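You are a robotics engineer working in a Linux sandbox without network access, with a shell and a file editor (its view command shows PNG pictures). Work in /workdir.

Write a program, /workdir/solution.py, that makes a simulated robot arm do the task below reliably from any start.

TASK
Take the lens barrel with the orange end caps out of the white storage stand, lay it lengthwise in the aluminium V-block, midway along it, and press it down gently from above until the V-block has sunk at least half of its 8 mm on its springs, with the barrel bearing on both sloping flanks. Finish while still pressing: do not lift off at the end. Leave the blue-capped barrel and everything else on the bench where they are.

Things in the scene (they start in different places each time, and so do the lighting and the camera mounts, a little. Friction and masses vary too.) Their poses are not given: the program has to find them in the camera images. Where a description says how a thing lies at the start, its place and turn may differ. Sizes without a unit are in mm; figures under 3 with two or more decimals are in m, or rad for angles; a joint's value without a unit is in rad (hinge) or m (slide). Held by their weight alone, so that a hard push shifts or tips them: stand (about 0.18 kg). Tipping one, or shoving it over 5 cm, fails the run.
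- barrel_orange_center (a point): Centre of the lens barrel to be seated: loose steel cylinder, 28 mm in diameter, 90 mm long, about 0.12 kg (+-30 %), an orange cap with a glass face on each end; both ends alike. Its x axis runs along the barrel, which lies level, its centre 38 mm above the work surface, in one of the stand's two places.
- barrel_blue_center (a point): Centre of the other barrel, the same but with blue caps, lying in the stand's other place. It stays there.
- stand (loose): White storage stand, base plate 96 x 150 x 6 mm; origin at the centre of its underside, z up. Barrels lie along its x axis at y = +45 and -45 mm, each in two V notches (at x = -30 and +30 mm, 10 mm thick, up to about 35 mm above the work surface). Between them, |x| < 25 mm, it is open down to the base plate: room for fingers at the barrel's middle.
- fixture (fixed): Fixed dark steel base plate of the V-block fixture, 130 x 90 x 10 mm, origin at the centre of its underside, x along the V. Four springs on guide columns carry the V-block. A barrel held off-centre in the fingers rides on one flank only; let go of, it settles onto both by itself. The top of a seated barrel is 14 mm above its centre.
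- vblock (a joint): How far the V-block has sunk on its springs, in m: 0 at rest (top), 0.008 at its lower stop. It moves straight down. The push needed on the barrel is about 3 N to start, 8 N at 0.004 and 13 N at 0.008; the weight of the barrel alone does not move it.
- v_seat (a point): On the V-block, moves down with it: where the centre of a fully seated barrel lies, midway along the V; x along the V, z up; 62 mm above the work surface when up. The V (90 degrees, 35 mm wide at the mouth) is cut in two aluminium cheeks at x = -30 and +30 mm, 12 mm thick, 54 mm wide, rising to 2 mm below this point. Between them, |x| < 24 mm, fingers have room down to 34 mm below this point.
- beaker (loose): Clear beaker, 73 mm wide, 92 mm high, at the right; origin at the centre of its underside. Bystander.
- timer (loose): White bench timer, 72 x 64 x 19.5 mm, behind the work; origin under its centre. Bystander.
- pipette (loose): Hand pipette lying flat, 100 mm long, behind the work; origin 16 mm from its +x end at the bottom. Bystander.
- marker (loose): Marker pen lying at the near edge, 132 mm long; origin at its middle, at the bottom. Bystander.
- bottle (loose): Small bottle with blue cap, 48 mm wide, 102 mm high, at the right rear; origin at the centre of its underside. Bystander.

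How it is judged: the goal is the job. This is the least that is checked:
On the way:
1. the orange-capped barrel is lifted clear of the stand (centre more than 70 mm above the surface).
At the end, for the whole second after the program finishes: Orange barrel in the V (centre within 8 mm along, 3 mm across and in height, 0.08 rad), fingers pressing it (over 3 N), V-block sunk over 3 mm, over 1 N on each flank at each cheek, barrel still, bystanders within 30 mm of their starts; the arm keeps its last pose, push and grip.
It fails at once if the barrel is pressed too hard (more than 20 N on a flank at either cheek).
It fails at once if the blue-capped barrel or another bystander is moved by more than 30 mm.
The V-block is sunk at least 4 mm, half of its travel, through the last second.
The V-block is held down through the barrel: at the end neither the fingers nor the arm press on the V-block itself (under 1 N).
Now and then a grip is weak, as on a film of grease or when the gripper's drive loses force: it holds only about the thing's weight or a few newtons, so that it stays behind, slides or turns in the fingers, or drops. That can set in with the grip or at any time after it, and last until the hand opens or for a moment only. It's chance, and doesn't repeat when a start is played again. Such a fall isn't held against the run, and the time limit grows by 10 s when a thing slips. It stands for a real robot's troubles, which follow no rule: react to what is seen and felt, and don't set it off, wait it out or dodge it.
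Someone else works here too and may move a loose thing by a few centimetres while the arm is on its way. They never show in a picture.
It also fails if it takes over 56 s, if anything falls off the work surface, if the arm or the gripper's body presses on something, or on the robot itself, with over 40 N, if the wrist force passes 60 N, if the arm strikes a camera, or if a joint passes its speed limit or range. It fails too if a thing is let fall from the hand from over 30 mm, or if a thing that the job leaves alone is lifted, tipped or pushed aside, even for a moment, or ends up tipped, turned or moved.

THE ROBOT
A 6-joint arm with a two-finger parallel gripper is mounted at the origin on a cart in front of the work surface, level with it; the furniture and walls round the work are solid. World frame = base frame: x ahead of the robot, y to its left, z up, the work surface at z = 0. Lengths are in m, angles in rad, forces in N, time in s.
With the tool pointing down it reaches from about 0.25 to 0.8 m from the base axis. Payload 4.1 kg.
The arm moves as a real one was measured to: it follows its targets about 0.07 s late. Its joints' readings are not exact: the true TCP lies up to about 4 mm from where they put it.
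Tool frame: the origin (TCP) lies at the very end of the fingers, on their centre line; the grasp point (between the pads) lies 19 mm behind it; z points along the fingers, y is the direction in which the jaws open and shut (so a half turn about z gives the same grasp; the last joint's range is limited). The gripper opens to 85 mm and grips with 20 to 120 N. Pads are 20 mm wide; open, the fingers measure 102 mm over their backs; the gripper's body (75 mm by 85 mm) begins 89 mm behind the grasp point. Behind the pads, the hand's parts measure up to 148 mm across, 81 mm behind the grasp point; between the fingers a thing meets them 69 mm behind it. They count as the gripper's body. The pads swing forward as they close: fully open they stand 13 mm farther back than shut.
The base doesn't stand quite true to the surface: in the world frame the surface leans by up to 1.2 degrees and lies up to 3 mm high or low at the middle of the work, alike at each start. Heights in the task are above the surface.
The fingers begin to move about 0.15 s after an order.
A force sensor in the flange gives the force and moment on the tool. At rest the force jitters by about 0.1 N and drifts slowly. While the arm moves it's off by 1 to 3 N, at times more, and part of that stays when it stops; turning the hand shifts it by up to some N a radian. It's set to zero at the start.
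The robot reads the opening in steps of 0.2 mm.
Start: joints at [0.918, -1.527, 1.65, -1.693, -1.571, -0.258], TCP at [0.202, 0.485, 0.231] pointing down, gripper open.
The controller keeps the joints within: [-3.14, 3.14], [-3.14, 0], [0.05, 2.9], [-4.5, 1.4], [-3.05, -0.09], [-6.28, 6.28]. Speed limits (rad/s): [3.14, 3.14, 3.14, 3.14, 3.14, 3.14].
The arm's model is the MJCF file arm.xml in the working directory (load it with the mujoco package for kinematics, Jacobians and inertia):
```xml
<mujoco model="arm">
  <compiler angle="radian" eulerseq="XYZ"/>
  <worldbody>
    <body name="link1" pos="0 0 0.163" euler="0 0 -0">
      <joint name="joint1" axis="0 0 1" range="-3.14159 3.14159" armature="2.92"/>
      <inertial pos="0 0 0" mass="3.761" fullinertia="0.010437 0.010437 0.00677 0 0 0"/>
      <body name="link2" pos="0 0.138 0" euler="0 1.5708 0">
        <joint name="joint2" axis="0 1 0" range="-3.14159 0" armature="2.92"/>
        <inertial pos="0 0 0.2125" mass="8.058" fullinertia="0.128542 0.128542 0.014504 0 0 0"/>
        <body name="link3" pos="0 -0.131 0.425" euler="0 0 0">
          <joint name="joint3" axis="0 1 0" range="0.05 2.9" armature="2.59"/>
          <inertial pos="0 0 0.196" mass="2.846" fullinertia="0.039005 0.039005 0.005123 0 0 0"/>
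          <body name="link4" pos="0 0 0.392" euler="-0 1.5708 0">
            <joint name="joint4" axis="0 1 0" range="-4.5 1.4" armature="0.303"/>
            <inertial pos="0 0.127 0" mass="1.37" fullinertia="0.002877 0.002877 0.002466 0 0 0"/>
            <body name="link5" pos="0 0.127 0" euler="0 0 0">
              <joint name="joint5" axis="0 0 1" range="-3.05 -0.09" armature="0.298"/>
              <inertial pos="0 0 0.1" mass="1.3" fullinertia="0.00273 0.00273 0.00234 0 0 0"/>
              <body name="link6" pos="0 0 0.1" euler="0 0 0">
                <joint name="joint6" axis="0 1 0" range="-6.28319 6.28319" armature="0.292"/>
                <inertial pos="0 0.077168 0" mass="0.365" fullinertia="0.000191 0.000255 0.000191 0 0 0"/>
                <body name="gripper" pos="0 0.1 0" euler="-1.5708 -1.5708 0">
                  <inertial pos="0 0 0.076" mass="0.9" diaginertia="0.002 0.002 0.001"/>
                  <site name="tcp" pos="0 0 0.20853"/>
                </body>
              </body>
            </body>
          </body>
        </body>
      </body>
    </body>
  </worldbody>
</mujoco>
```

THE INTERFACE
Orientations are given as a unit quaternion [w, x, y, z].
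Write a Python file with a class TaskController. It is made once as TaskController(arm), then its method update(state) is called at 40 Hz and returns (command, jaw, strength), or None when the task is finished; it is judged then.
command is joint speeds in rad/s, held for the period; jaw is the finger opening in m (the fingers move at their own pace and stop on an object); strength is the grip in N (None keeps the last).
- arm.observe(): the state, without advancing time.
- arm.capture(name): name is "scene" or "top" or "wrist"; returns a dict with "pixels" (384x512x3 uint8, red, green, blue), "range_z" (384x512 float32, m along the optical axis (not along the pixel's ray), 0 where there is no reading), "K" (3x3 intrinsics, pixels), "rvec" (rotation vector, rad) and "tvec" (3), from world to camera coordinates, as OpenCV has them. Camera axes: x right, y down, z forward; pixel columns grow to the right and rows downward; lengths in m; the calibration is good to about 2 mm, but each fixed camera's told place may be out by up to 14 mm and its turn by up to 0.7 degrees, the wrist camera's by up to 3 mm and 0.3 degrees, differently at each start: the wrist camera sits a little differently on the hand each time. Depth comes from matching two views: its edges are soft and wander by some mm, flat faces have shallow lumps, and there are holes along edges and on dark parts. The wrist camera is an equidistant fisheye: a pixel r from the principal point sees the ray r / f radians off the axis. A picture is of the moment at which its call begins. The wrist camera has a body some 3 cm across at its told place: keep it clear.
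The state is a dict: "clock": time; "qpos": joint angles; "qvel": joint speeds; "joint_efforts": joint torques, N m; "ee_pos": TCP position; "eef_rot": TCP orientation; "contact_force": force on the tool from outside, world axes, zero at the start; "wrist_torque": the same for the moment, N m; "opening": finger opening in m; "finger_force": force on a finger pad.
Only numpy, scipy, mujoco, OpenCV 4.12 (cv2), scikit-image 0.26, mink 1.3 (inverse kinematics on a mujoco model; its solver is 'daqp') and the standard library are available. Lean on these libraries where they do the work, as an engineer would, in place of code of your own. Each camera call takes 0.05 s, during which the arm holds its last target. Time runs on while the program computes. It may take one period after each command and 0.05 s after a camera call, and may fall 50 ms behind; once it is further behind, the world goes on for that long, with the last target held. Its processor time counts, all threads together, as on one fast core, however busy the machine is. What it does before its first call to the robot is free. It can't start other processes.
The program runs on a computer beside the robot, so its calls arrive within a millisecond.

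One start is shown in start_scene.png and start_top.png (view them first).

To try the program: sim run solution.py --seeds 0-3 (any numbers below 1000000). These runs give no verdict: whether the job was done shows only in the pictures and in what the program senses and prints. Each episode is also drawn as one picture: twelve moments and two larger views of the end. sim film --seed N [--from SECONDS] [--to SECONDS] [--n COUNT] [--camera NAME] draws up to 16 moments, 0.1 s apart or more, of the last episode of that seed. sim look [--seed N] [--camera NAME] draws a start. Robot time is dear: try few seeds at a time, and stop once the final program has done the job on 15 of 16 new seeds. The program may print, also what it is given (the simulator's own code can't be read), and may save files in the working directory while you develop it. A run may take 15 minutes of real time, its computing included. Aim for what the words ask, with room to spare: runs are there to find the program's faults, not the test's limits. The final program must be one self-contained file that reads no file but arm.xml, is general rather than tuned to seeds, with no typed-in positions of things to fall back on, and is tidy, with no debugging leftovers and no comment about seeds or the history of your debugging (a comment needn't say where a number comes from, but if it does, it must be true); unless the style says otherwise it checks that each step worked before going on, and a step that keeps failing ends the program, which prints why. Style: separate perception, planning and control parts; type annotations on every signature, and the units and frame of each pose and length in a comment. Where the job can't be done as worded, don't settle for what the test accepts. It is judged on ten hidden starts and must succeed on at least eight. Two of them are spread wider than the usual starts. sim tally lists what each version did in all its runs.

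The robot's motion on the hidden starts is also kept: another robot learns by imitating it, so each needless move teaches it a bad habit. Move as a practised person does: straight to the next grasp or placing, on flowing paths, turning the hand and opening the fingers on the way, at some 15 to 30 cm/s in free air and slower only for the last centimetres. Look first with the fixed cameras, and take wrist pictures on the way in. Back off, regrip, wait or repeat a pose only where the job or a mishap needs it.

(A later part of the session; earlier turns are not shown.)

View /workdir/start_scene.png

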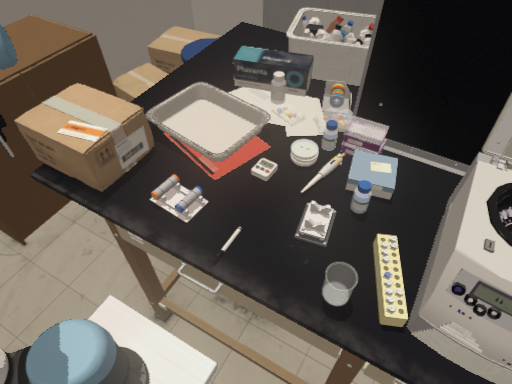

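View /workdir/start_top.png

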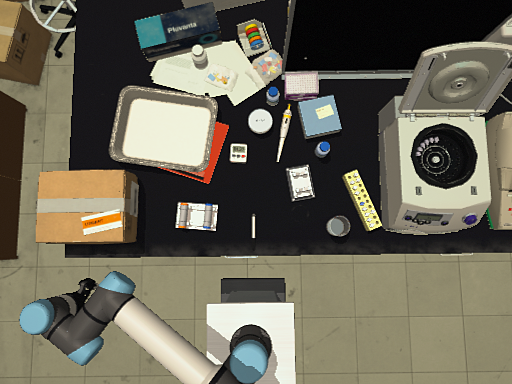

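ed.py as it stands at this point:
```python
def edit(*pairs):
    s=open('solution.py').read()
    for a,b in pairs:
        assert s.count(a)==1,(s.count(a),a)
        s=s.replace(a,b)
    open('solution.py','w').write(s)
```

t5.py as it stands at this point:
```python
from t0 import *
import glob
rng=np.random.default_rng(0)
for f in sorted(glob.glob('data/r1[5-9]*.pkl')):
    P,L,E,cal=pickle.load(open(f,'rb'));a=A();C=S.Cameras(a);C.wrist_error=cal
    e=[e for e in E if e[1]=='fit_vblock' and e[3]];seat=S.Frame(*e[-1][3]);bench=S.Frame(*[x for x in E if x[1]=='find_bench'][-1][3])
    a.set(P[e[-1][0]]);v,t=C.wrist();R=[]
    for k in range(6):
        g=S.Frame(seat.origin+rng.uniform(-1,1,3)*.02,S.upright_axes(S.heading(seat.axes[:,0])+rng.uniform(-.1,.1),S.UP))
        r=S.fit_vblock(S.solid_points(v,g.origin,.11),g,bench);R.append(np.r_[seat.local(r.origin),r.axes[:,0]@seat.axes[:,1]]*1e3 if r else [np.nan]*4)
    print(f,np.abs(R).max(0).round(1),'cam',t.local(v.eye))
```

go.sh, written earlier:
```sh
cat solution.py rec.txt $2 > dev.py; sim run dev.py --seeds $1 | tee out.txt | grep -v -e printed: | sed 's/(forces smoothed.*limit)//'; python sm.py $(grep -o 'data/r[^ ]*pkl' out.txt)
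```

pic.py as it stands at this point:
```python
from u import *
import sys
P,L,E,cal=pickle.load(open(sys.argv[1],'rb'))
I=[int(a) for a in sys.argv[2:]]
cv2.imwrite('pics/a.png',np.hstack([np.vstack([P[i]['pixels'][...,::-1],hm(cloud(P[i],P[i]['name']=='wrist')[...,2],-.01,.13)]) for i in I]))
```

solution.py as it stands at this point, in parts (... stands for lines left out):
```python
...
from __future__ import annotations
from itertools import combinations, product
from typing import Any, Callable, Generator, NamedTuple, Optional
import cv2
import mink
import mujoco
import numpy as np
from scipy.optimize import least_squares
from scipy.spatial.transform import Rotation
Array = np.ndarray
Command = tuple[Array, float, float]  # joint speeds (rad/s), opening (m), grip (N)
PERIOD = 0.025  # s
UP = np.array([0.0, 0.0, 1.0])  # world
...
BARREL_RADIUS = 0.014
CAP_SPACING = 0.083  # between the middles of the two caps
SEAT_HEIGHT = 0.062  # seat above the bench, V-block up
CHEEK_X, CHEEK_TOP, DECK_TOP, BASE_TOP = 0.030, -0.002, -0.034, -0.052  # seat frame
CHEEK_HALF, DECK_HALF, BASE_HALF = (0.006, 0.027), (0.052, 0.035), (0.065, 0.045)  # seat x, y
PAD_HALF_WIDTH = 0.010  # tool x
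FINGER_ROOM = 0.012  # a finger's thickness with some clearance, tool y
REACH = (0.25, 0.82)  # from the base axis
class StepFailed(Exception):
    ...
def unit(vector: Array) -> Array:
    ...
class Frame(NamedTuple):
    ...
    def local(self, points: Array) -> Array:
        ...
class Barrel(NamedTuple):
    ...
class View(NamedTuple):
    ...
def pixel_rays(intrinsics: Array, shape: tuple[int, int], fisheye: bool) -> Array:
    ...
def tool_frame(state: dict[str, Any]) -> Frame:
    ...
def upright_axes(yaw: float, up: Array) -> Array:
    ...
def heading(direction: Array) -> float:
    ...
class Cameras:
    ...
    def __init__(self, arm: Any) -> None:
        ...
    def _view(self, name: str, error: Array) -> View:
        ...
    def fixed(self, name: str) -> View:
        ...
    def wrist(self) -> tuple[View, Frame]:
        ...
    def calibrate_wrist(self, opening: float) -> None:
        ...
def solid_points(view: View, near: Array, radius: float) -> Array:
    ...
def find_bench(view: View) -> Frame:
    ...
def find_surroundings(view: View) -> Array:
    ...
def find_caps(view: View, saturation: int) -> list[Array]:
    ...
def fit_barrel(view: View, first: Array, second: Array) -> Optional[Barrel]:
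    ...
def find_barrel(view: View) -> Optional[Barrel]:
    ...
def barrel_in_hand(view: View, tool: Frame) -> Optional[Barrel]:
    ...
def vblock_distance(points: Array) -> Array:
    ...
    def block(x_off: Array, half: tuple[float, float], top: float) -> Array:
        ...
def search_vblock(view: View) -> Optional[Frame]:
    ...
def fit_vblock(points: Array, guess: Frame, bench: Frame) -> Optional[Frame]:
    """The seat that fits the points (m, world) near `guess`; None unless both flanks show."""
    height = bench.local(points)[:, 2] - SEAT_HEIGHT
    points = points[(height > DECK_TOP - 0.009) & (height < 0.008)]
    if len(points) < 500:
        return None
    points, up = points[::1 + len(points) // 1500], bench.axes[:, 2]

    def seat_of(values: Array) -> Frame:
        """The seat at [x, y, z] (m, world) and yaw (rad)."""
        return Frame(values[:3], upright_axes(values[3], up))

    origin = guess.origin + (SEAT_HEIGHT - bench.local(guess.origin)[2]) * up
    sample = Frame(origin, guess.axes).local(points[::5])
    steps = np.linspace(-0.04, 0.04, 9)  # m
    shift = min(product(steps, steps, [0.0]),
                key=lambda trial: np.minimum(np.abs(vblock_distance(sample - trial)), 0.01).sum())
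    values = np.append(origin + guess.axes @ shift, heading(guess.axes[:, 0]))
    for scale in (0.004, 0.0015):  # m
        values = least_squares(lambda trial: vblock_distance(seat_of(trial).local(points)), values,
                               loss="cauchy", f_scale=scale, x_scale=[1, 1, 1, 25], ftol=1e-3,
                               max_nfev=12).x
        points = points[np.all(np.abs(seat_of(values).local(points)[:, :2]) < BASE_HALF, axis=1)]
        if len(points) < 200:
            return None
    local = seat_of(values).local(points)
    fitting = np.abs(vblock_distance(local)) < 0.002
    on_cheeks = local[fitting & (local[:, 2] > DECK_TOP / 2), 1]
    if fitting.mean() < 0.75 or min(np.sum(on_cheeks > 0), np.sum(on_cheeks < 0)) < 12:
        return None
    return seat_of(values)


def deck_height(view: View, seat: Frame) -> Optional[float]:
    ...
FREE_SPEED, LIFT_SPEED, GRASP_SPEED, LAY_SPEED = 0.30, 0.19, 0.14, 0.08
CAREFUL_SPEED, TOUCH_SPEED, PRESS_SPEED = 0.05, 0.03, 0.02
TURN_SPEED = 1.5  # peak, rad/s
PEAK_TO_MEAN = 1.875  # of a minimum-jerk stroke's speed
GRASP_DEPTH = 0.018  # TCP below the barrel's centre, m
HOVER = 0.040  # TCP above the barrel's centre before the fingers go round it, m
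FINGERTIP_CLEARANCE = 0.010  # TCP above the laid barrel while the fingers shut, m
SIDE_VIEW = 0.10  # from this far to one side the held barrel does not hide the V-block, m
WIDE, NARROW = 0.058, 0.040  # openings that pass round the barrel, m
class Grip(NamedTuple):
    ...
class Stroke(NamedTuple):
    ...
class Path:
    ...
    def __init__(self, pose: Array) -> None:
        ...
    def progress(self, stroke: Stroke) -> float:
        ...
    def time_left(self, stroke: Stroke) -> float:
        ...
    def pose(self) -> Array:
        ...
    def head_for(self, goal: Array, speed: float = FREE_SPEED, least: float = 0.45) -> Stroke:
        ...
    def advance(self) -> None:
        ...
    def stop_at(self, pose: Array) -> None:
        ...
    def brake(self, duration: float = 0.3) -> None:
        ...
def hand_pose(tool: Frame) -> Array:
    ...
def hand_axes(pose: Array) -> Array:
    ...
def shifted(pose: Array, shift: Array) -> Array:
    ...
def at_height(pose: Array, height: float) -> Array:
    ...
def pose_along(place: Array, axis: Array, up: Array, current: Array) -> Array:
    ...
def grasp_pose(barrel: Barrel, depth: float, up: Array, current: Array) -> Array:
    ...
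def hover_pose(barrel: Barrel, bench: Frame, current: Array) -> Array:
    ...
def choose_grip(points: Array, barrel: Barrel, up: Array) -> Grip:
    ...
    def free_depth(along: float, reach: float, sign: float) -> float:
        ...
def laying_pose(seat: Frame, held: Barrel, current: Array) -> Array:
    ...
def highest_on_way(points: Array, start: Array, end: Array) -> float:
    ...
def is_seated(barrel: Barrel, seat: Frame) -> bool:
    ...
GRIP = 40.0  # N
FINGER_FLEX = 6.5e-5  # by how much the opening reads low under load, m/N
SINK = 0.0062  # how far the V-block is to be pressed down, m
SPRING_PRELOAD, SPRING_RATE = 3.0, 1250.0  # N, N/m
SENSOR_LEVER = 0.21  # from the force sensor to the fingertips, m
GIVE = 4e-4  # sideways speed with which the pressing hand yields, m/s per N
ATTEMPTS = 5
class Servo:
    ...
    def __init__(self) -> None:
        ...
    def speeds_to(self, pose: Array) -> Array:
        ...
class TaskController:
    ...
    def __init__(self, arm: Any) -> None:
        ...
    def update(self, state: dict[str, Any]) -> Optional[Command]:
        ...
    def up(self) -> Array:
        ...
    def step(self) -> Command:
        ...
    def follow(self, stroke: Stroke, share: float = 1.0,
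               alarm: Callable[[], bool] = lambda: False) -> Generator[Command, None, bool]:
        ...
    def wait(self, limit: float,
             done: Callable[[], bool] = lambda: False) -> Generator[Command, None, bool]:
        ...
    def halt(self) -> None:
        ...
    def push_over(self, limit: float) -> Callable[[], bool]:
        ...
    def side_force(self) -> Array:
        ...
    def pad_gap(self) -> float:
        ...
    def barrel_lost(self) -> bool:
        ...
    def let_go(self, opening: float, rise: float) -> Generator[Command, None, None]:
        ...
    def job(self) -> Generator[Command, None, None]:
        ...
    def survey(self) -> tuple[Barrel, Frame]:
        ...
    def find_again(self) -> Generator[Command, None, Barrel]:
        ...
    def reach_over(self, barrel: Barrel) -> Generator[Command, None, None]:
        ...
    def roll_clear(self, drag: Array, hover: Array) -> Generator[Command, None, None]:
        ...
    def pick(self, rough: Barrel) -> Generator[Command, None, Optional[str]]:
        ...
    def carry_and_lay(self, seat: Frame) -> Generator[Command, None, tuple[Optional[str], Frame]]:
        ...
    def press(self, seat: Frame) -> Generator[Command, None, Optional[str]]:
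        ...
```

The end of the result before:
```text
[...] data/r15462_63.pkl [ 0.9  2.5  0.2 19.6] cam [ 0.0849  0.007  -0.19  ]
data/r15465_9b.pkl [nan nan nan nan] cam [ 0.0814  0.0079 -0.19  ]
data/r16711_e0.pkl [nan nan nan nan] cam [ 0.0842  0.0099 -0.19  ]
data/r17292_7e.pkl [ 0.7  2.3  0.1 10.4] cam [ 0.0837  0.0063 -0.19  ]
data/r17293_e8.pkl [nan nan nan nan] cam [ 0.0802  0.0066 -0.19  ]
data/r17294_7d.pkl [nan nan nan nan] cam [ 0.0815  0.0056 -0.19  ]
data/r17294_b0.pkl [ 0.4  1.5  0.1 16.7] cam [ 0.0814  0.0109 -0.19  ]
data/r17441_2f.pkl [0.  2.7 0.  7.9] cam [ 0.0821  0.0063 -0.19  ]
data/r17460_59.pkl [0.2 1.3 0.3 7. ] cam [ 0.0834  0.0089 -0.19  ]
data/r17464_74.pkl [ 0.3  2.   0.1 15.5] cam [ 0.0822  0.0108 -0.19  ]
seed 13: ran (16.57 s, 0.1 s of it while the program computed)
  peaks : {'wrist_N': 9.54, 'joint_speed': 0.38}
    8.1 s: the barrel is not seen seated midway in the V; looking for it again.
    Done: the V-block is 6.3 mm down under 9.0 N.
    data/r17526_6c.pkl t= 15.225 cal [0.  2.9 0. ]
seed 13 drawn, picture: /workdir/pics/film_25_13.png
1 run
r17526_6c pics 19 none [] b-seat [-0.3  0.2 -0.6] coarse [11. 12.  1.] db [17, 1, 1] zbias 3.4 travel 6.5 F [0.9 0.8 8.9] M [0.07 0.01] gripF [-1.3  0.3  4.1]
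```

```bash
cd /workdir; python - <<'E'
from ed import edit
edit(("None unless both flanks show","None unless plate and cheeks fit"),
("on_cheeks = local[fitting & (local[:, 2] > DECK_TOP / 2), 1]","on_cheeks = fitting & (local[:, 2] > DECK_TOP / 2)"),
("min(np.sum(on_cheeks > 0), np.sum(on_cheeks < 0)) < 12","on_cheeks.sum() < 24"))
E
OMP_NUM_THREADS=1 python t5.py | cut -c1-45 | paste - - -; python -m pyflakes solution.py 2>&1 | head -3; sim run solution.py --seeds 200-215 | grep -v printed: | sed 's/(forces smoothed.*limit)//'
```

```text
data/r15188_45.pkl [ 0.4  0.3  0.1 34.6] cam 	data/r15189_04.pkl [0.3 1.9 0.  6.9] cam [ 0.	data/r15193_3f.pkl [ 0.1  0.6  0.1 12.1] cam 
data/r15199_2c.pkl [0.6 2.  0.3 4.6] cam [ 0.	data/r15213_1f.pkl [0.  1.8 0.2 3.5] cam [ 0.	data/r15214_ea.pkl [0.  1.8 0.  0.9] cam [ 0.
data/r15442_19.pkl [ 0.1  1.7  0.3 10.9] cam 	data/r15446_48.pkl [ 0.3  1.3  0.1 10.8] cam 	data/r15455_9d.pkl [ 0.4  1.5  0.2 18.1] cam 
data/r15462_63.pkl [ 0.9  2.5  0.2 19.6] cam 	data/r15465_9b.pkl [ 0.6  1.3  0.1 31.2] cam 	data/r16711_e0.pkl [ 0.4  1.   0.  18.3] cam 
data/r17292_7e.pkl [ 0.7  2.3  0.1 10.4] cam 	data/r17293_e8.pkl [nan nan nan nan] cam [ 0.	data/r17294_7d.pkl [0.3 1.1 0.5 5.8] cam [ 0.
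data/r17294_b0.pkl [ 0.4  1.5  0.1 16.7] cam 	data/r17441_2f.pkl [0.  2.7 0.  7.9] cam [ 0.	data/r17460_59.pkl [0.2 1.3 0.3 7. ] cam [ 0.
data/r17464_74.pkl [ 0.3  2.   0.1 15.5] cam 	data/r17526_6c.pkl [0.5 1.8 0.  8.7] cam [ 0.	
seed 200: ran (12.13 s, 0.11 s of it while the program computed)
  peaks : {'wrist_N': 9.52, 'joint_speed': 0.18}
    Done: the V-block is 6.4 mm down under 9.9 N.
seed 201: ran (11.66 s, 0.11 s of it while the program computed)
  peaks : {'wrist_N': 9.46, 'joint_speed': 0.19}
    Done: the V-block is 6.3 mm down under 9.5 N.
seed 202: ran (11.61 s, 0.11 s of it while the program computed)
  peaks : {'wrist_N': 9.43, 'joint_speed': 0.23}
    Done: the V-block is 6.0 mm down under 10.0 N.
seed 203: ran (11.51 s, 0.11 s of it while the program computed)
  peaks : {'wrist_N': 9.52, 'joint_speed': 0.25}
    Done: the V-block is 6.4 mm down under 9.1 N.
seed 204: ran (12.02 s, 0.1 s of it while the program computed)
  peaks : {'wrist_N': 8.9, 'joint_speed': 0.18}
    Done: the V-block is 5.7 mm down under 9.1 N.
seed 205: ran (11.67 s, 0.1 s of it while the program computed)
  peaks : {'wrist_N': 8.83, 'joint_speed': 0.24}
    Done: the V-block is 5.6 mm down under 9.4 N.
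seed 206: ran (11.15 s, 0.1 s of it while the program computed)
  peaks : {'wrist_N': 9.01, 'joint_speed': 0.28}
    Done: the V-block is 5.7 mm down under 9.7 N.
seed 207: ran (11.87 s, 0.1 s of it while the program computed)
  peaks : {'wrist_N': 9.01, 'joint_speed': 0.22}
    Done: the V-block is 5.9 mm down under 9.7 N.
seed 208: ran (11.12 s, 0.1 s of it while the program computed)
  peaks : {'wrist_N': 8.89, 'joint_speed': 0.22}
    Done: the V-block is 6.0 mm down under 9.8 N.
seed 209: ran (12.3 s, 0.1 s of it while the program computed)
  peaks : {'wrist_N': 9.43, 'joint_speed': 0.29}
    Done: the V-block is 6.2 mm down under 10.1 N.
seed 210: ran (12.09 s, 0.09 s of it while the program computed)
  peaks : {'wrist_N': 8.64, 'joint_speed': 0.2}
    Done: the V-block is 5.4 mm down under 9.4 N.
seed 211: ran (12.17 s, 0.1 s of it while the program computed)
  peaks : {'wrist_N': 8.53, 'joint_speed': 0.19}
    Done: the V-block is 5.6 mm down under 9.9 N.
seed 212: ran (11.52 s, 0.1 s of it while the program computed)
  peaks : {'wrist_N': 9.24, 'joint_speed': 0.21}
    Done: the V-block is 6.0 mm down under 9.7 N.
seed 213: ran (11.67 s, 0.1 s of it while the program computed)
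  peaks : {'wrist_N': 9.77, 'joint_speed': 0.22}
    Done: the V-block is 6.4 mm down under 10.4 N.
seed 214: ran (11.47 s, 0.1 s of it while the program computed)
  peaks : {'wrist_N': 9.11, 'joint_speed': 0.21}
    Done: the V-block is 5.8 mm down under 9.3 N.
seed 215: ran (11.39 s, 0.09 s of it while the program computed)
  peaks : {'wrist_N': 8.71, 'joint_speed': 0.23}
    Done: the V-block is 5.5 mm down under 9.6 N.
seed 200 drawn, picture: /workdir/pics/film_41_200.png
seed 201 drawn, picture: /workdir/pics/film_41_201.png
seed 202 drawn, picture: /workdir/pics/film_41_202.png
seed 203 drawn, picture: /workdir/pics/film_41_203.png
seed 204 drawn, picture: /workdir/pics/film_41_204.png
seed 205 drawn, picture: /workdir/pics/film_41_205.png
seed 206 drawn, picture: /workdir/pics/film_41_206.png
seed 207 drawn, picture: /workdir/pics/film_41_207.png
seed 208 drawn, picture: /workdir/pics/film_41_208.png
seed 209 drawn, picture: /workdir/pics/film_41_209.png
seed 210 drawn, picture: /workdir/pics/film_41_210.png
seed 211 drawn, picture: /workdir/pics/film_41_211.png
seed 212 drawn, picture: /workdir/pics/film_41_212.png
seed 213 drawn, picture: /workdir/pics/film_41_213.png
seed 214 drawn, picture: /workdir/pics/film_41_214.png
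seed 215 drawn, picture: /workdir/pics/film_41_215.png
16 run
```

```bash
cd /workdir; for s in $(seq 200 215); do sim film --seed $s --from 0 --n 2 --camera top; done | sed 's/picture: //' > fl.txt; python - <<'E'
import cv2,numpy as np
A=[cv2.resize(cv2.imread(f'pics/film_41_{s}.png')[830:990,215:375],None,fx=2,fy=2,interpolation=cv2.INTER_CUBIC) for s in range(200,216)]
cv2.imwrite('pics/a.png',cv2.convertScaleAbs(np.vstack([np.hstack(A[i:i+4]) for i in range(0,16,4)]),alpha=1.4))
B=[]
for f in open('fl.txt').read().split():
    im=cv2.imread(f);h=im.shape[0];w=h*4//3;a,b=[cv2.resize(cv2.cvtColor(im[:,k*w:(k+1)*w],6),(768,576))[150:400,200:580] for k in (0,1)]
    B.append(np.dstack([b,b,a]))
print(im.shape);cv2.imwrite('pics/b.png',np.vstack([np.hstack(B[i:i+4]) for i in range(0,16,4)]))
E
sim tally; grep -niE 'seed|debug|pickle' solution.py; mkdir -p dev; mv dev.py probe?.py t?.py v.py u.py ev.py sm.py tr.py pic.py ed.py *.txt go.sh data dev/; ls
```

View /workdir/pics/a.png

View /workdir/pics/b.png

```text
(450, 1200, 3)
version 1, probe0.py: 1 runs, on seeds 0; peak wrist force 0 N, highest fall 0 mm, largest shift of a thing to be left alone 0 mm
version 2, probe1.py: 1 runs, on seeds 0; peak wrist force 5 N, highest fall 0 mm, largest shift of a thing to be left alone 0 mm
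version 3, dev.py: 1 runs, on seeds 0; peak wrist force 9 N, highest fall 0 mm, largest shift of a thing to be left alone 1 mm
version 4, dev.py: 1 runs, on seeds 0; peak wrist force 10 N, highest fall 0 mm, largest shift of a thing to be left alone 0 mm
version 5, dev.py: 6 runs, on seeds 1-6; peak wrist force 10 N, highest fall 0 mm, largest shift of a thing to be left alone 0 mm
version 6, dev.py: 6 runs, on seeds 7-12; peak wrist force 61 N, highest fall 79 mm, largest shift of a thing to be left alone 87 mm
version 7, dev.py: 1 runs, on seeds 10; peak wrist force 8 N, highest fall 79 mm, largest shift of a thing to be left alone 95 mm
version 8, dev.py: 4 runs, on seeds 1017,1021,1069,1071; peak wrist force 10 N, highest fall 0 mm, largest shift of a thing to be left alone 0 mm
version 9, dev.py: 3 runs, on seeds 8,13,15; peak wrist force 9 N, highest fall 0 mm, largest shift of a thing to be left alone 2 mm
version 10, dev.py: 1 runs, on seeds 13; peak wrist force 10 N, highest fall 0 mm, largest shift of a thing to be left alone 0 mm
version 11, solution.py as it stands: 16 runs, on seeds 200-215; peak wrist force 10 N, highest fall 0 mm, largest shift of a thing to be left alone 1 mm
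arm.xml
dev
pics
solution.py
start_scene.png
start_top.png
mv: cannot stat 'tr.py': No such file or directory
```

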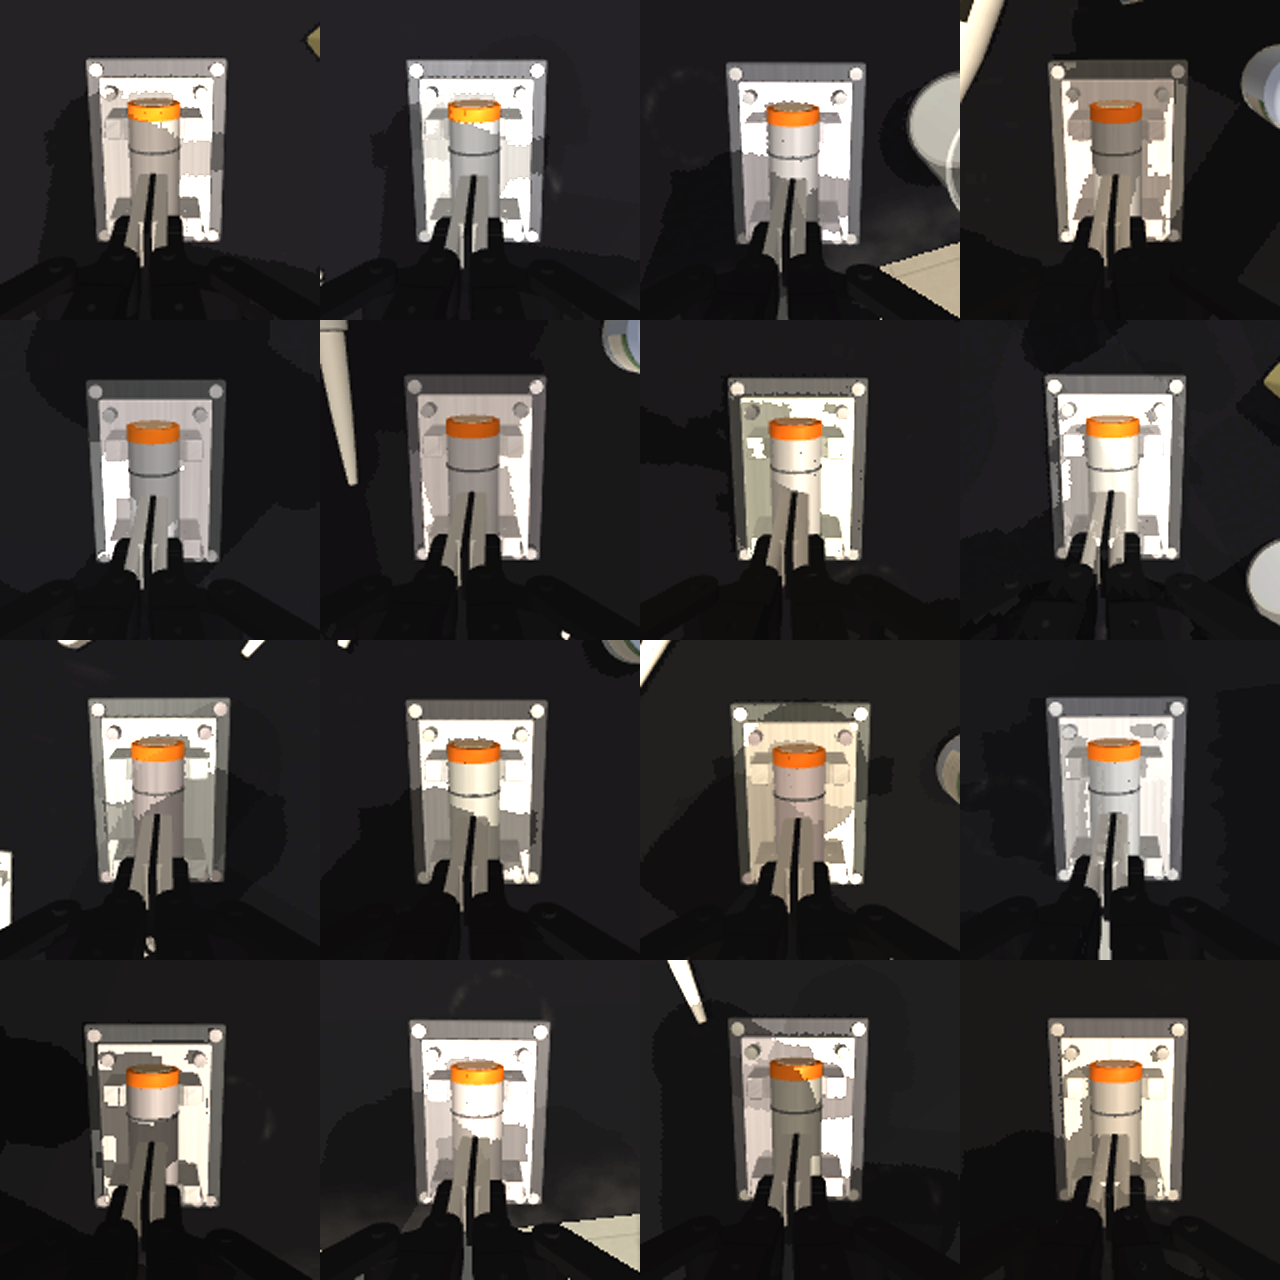

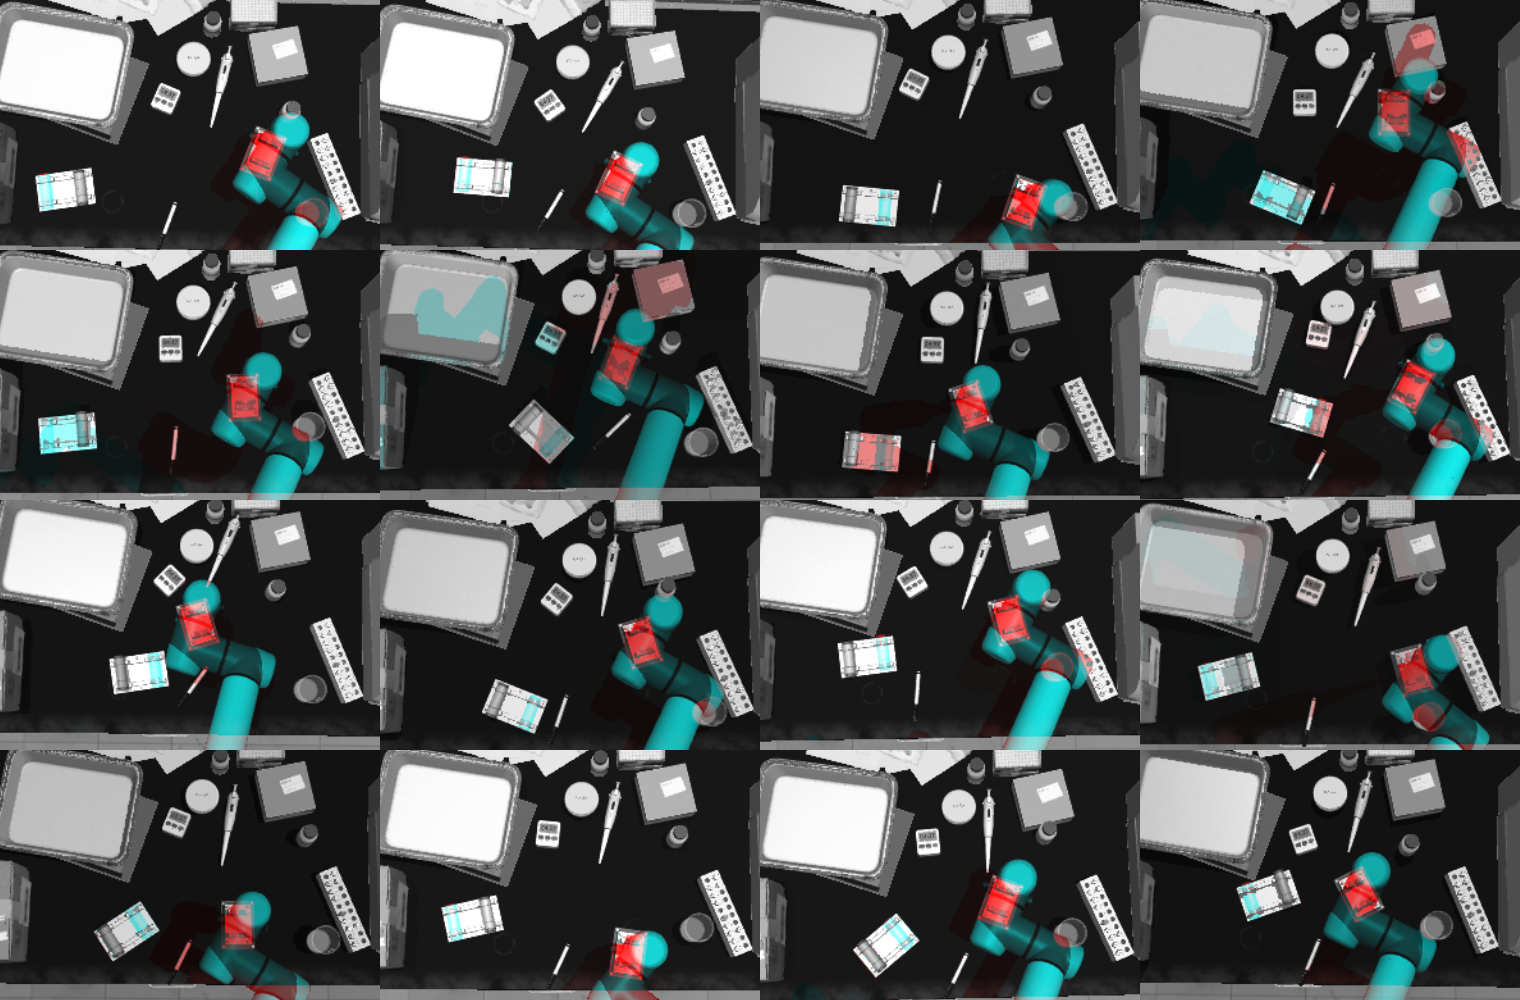

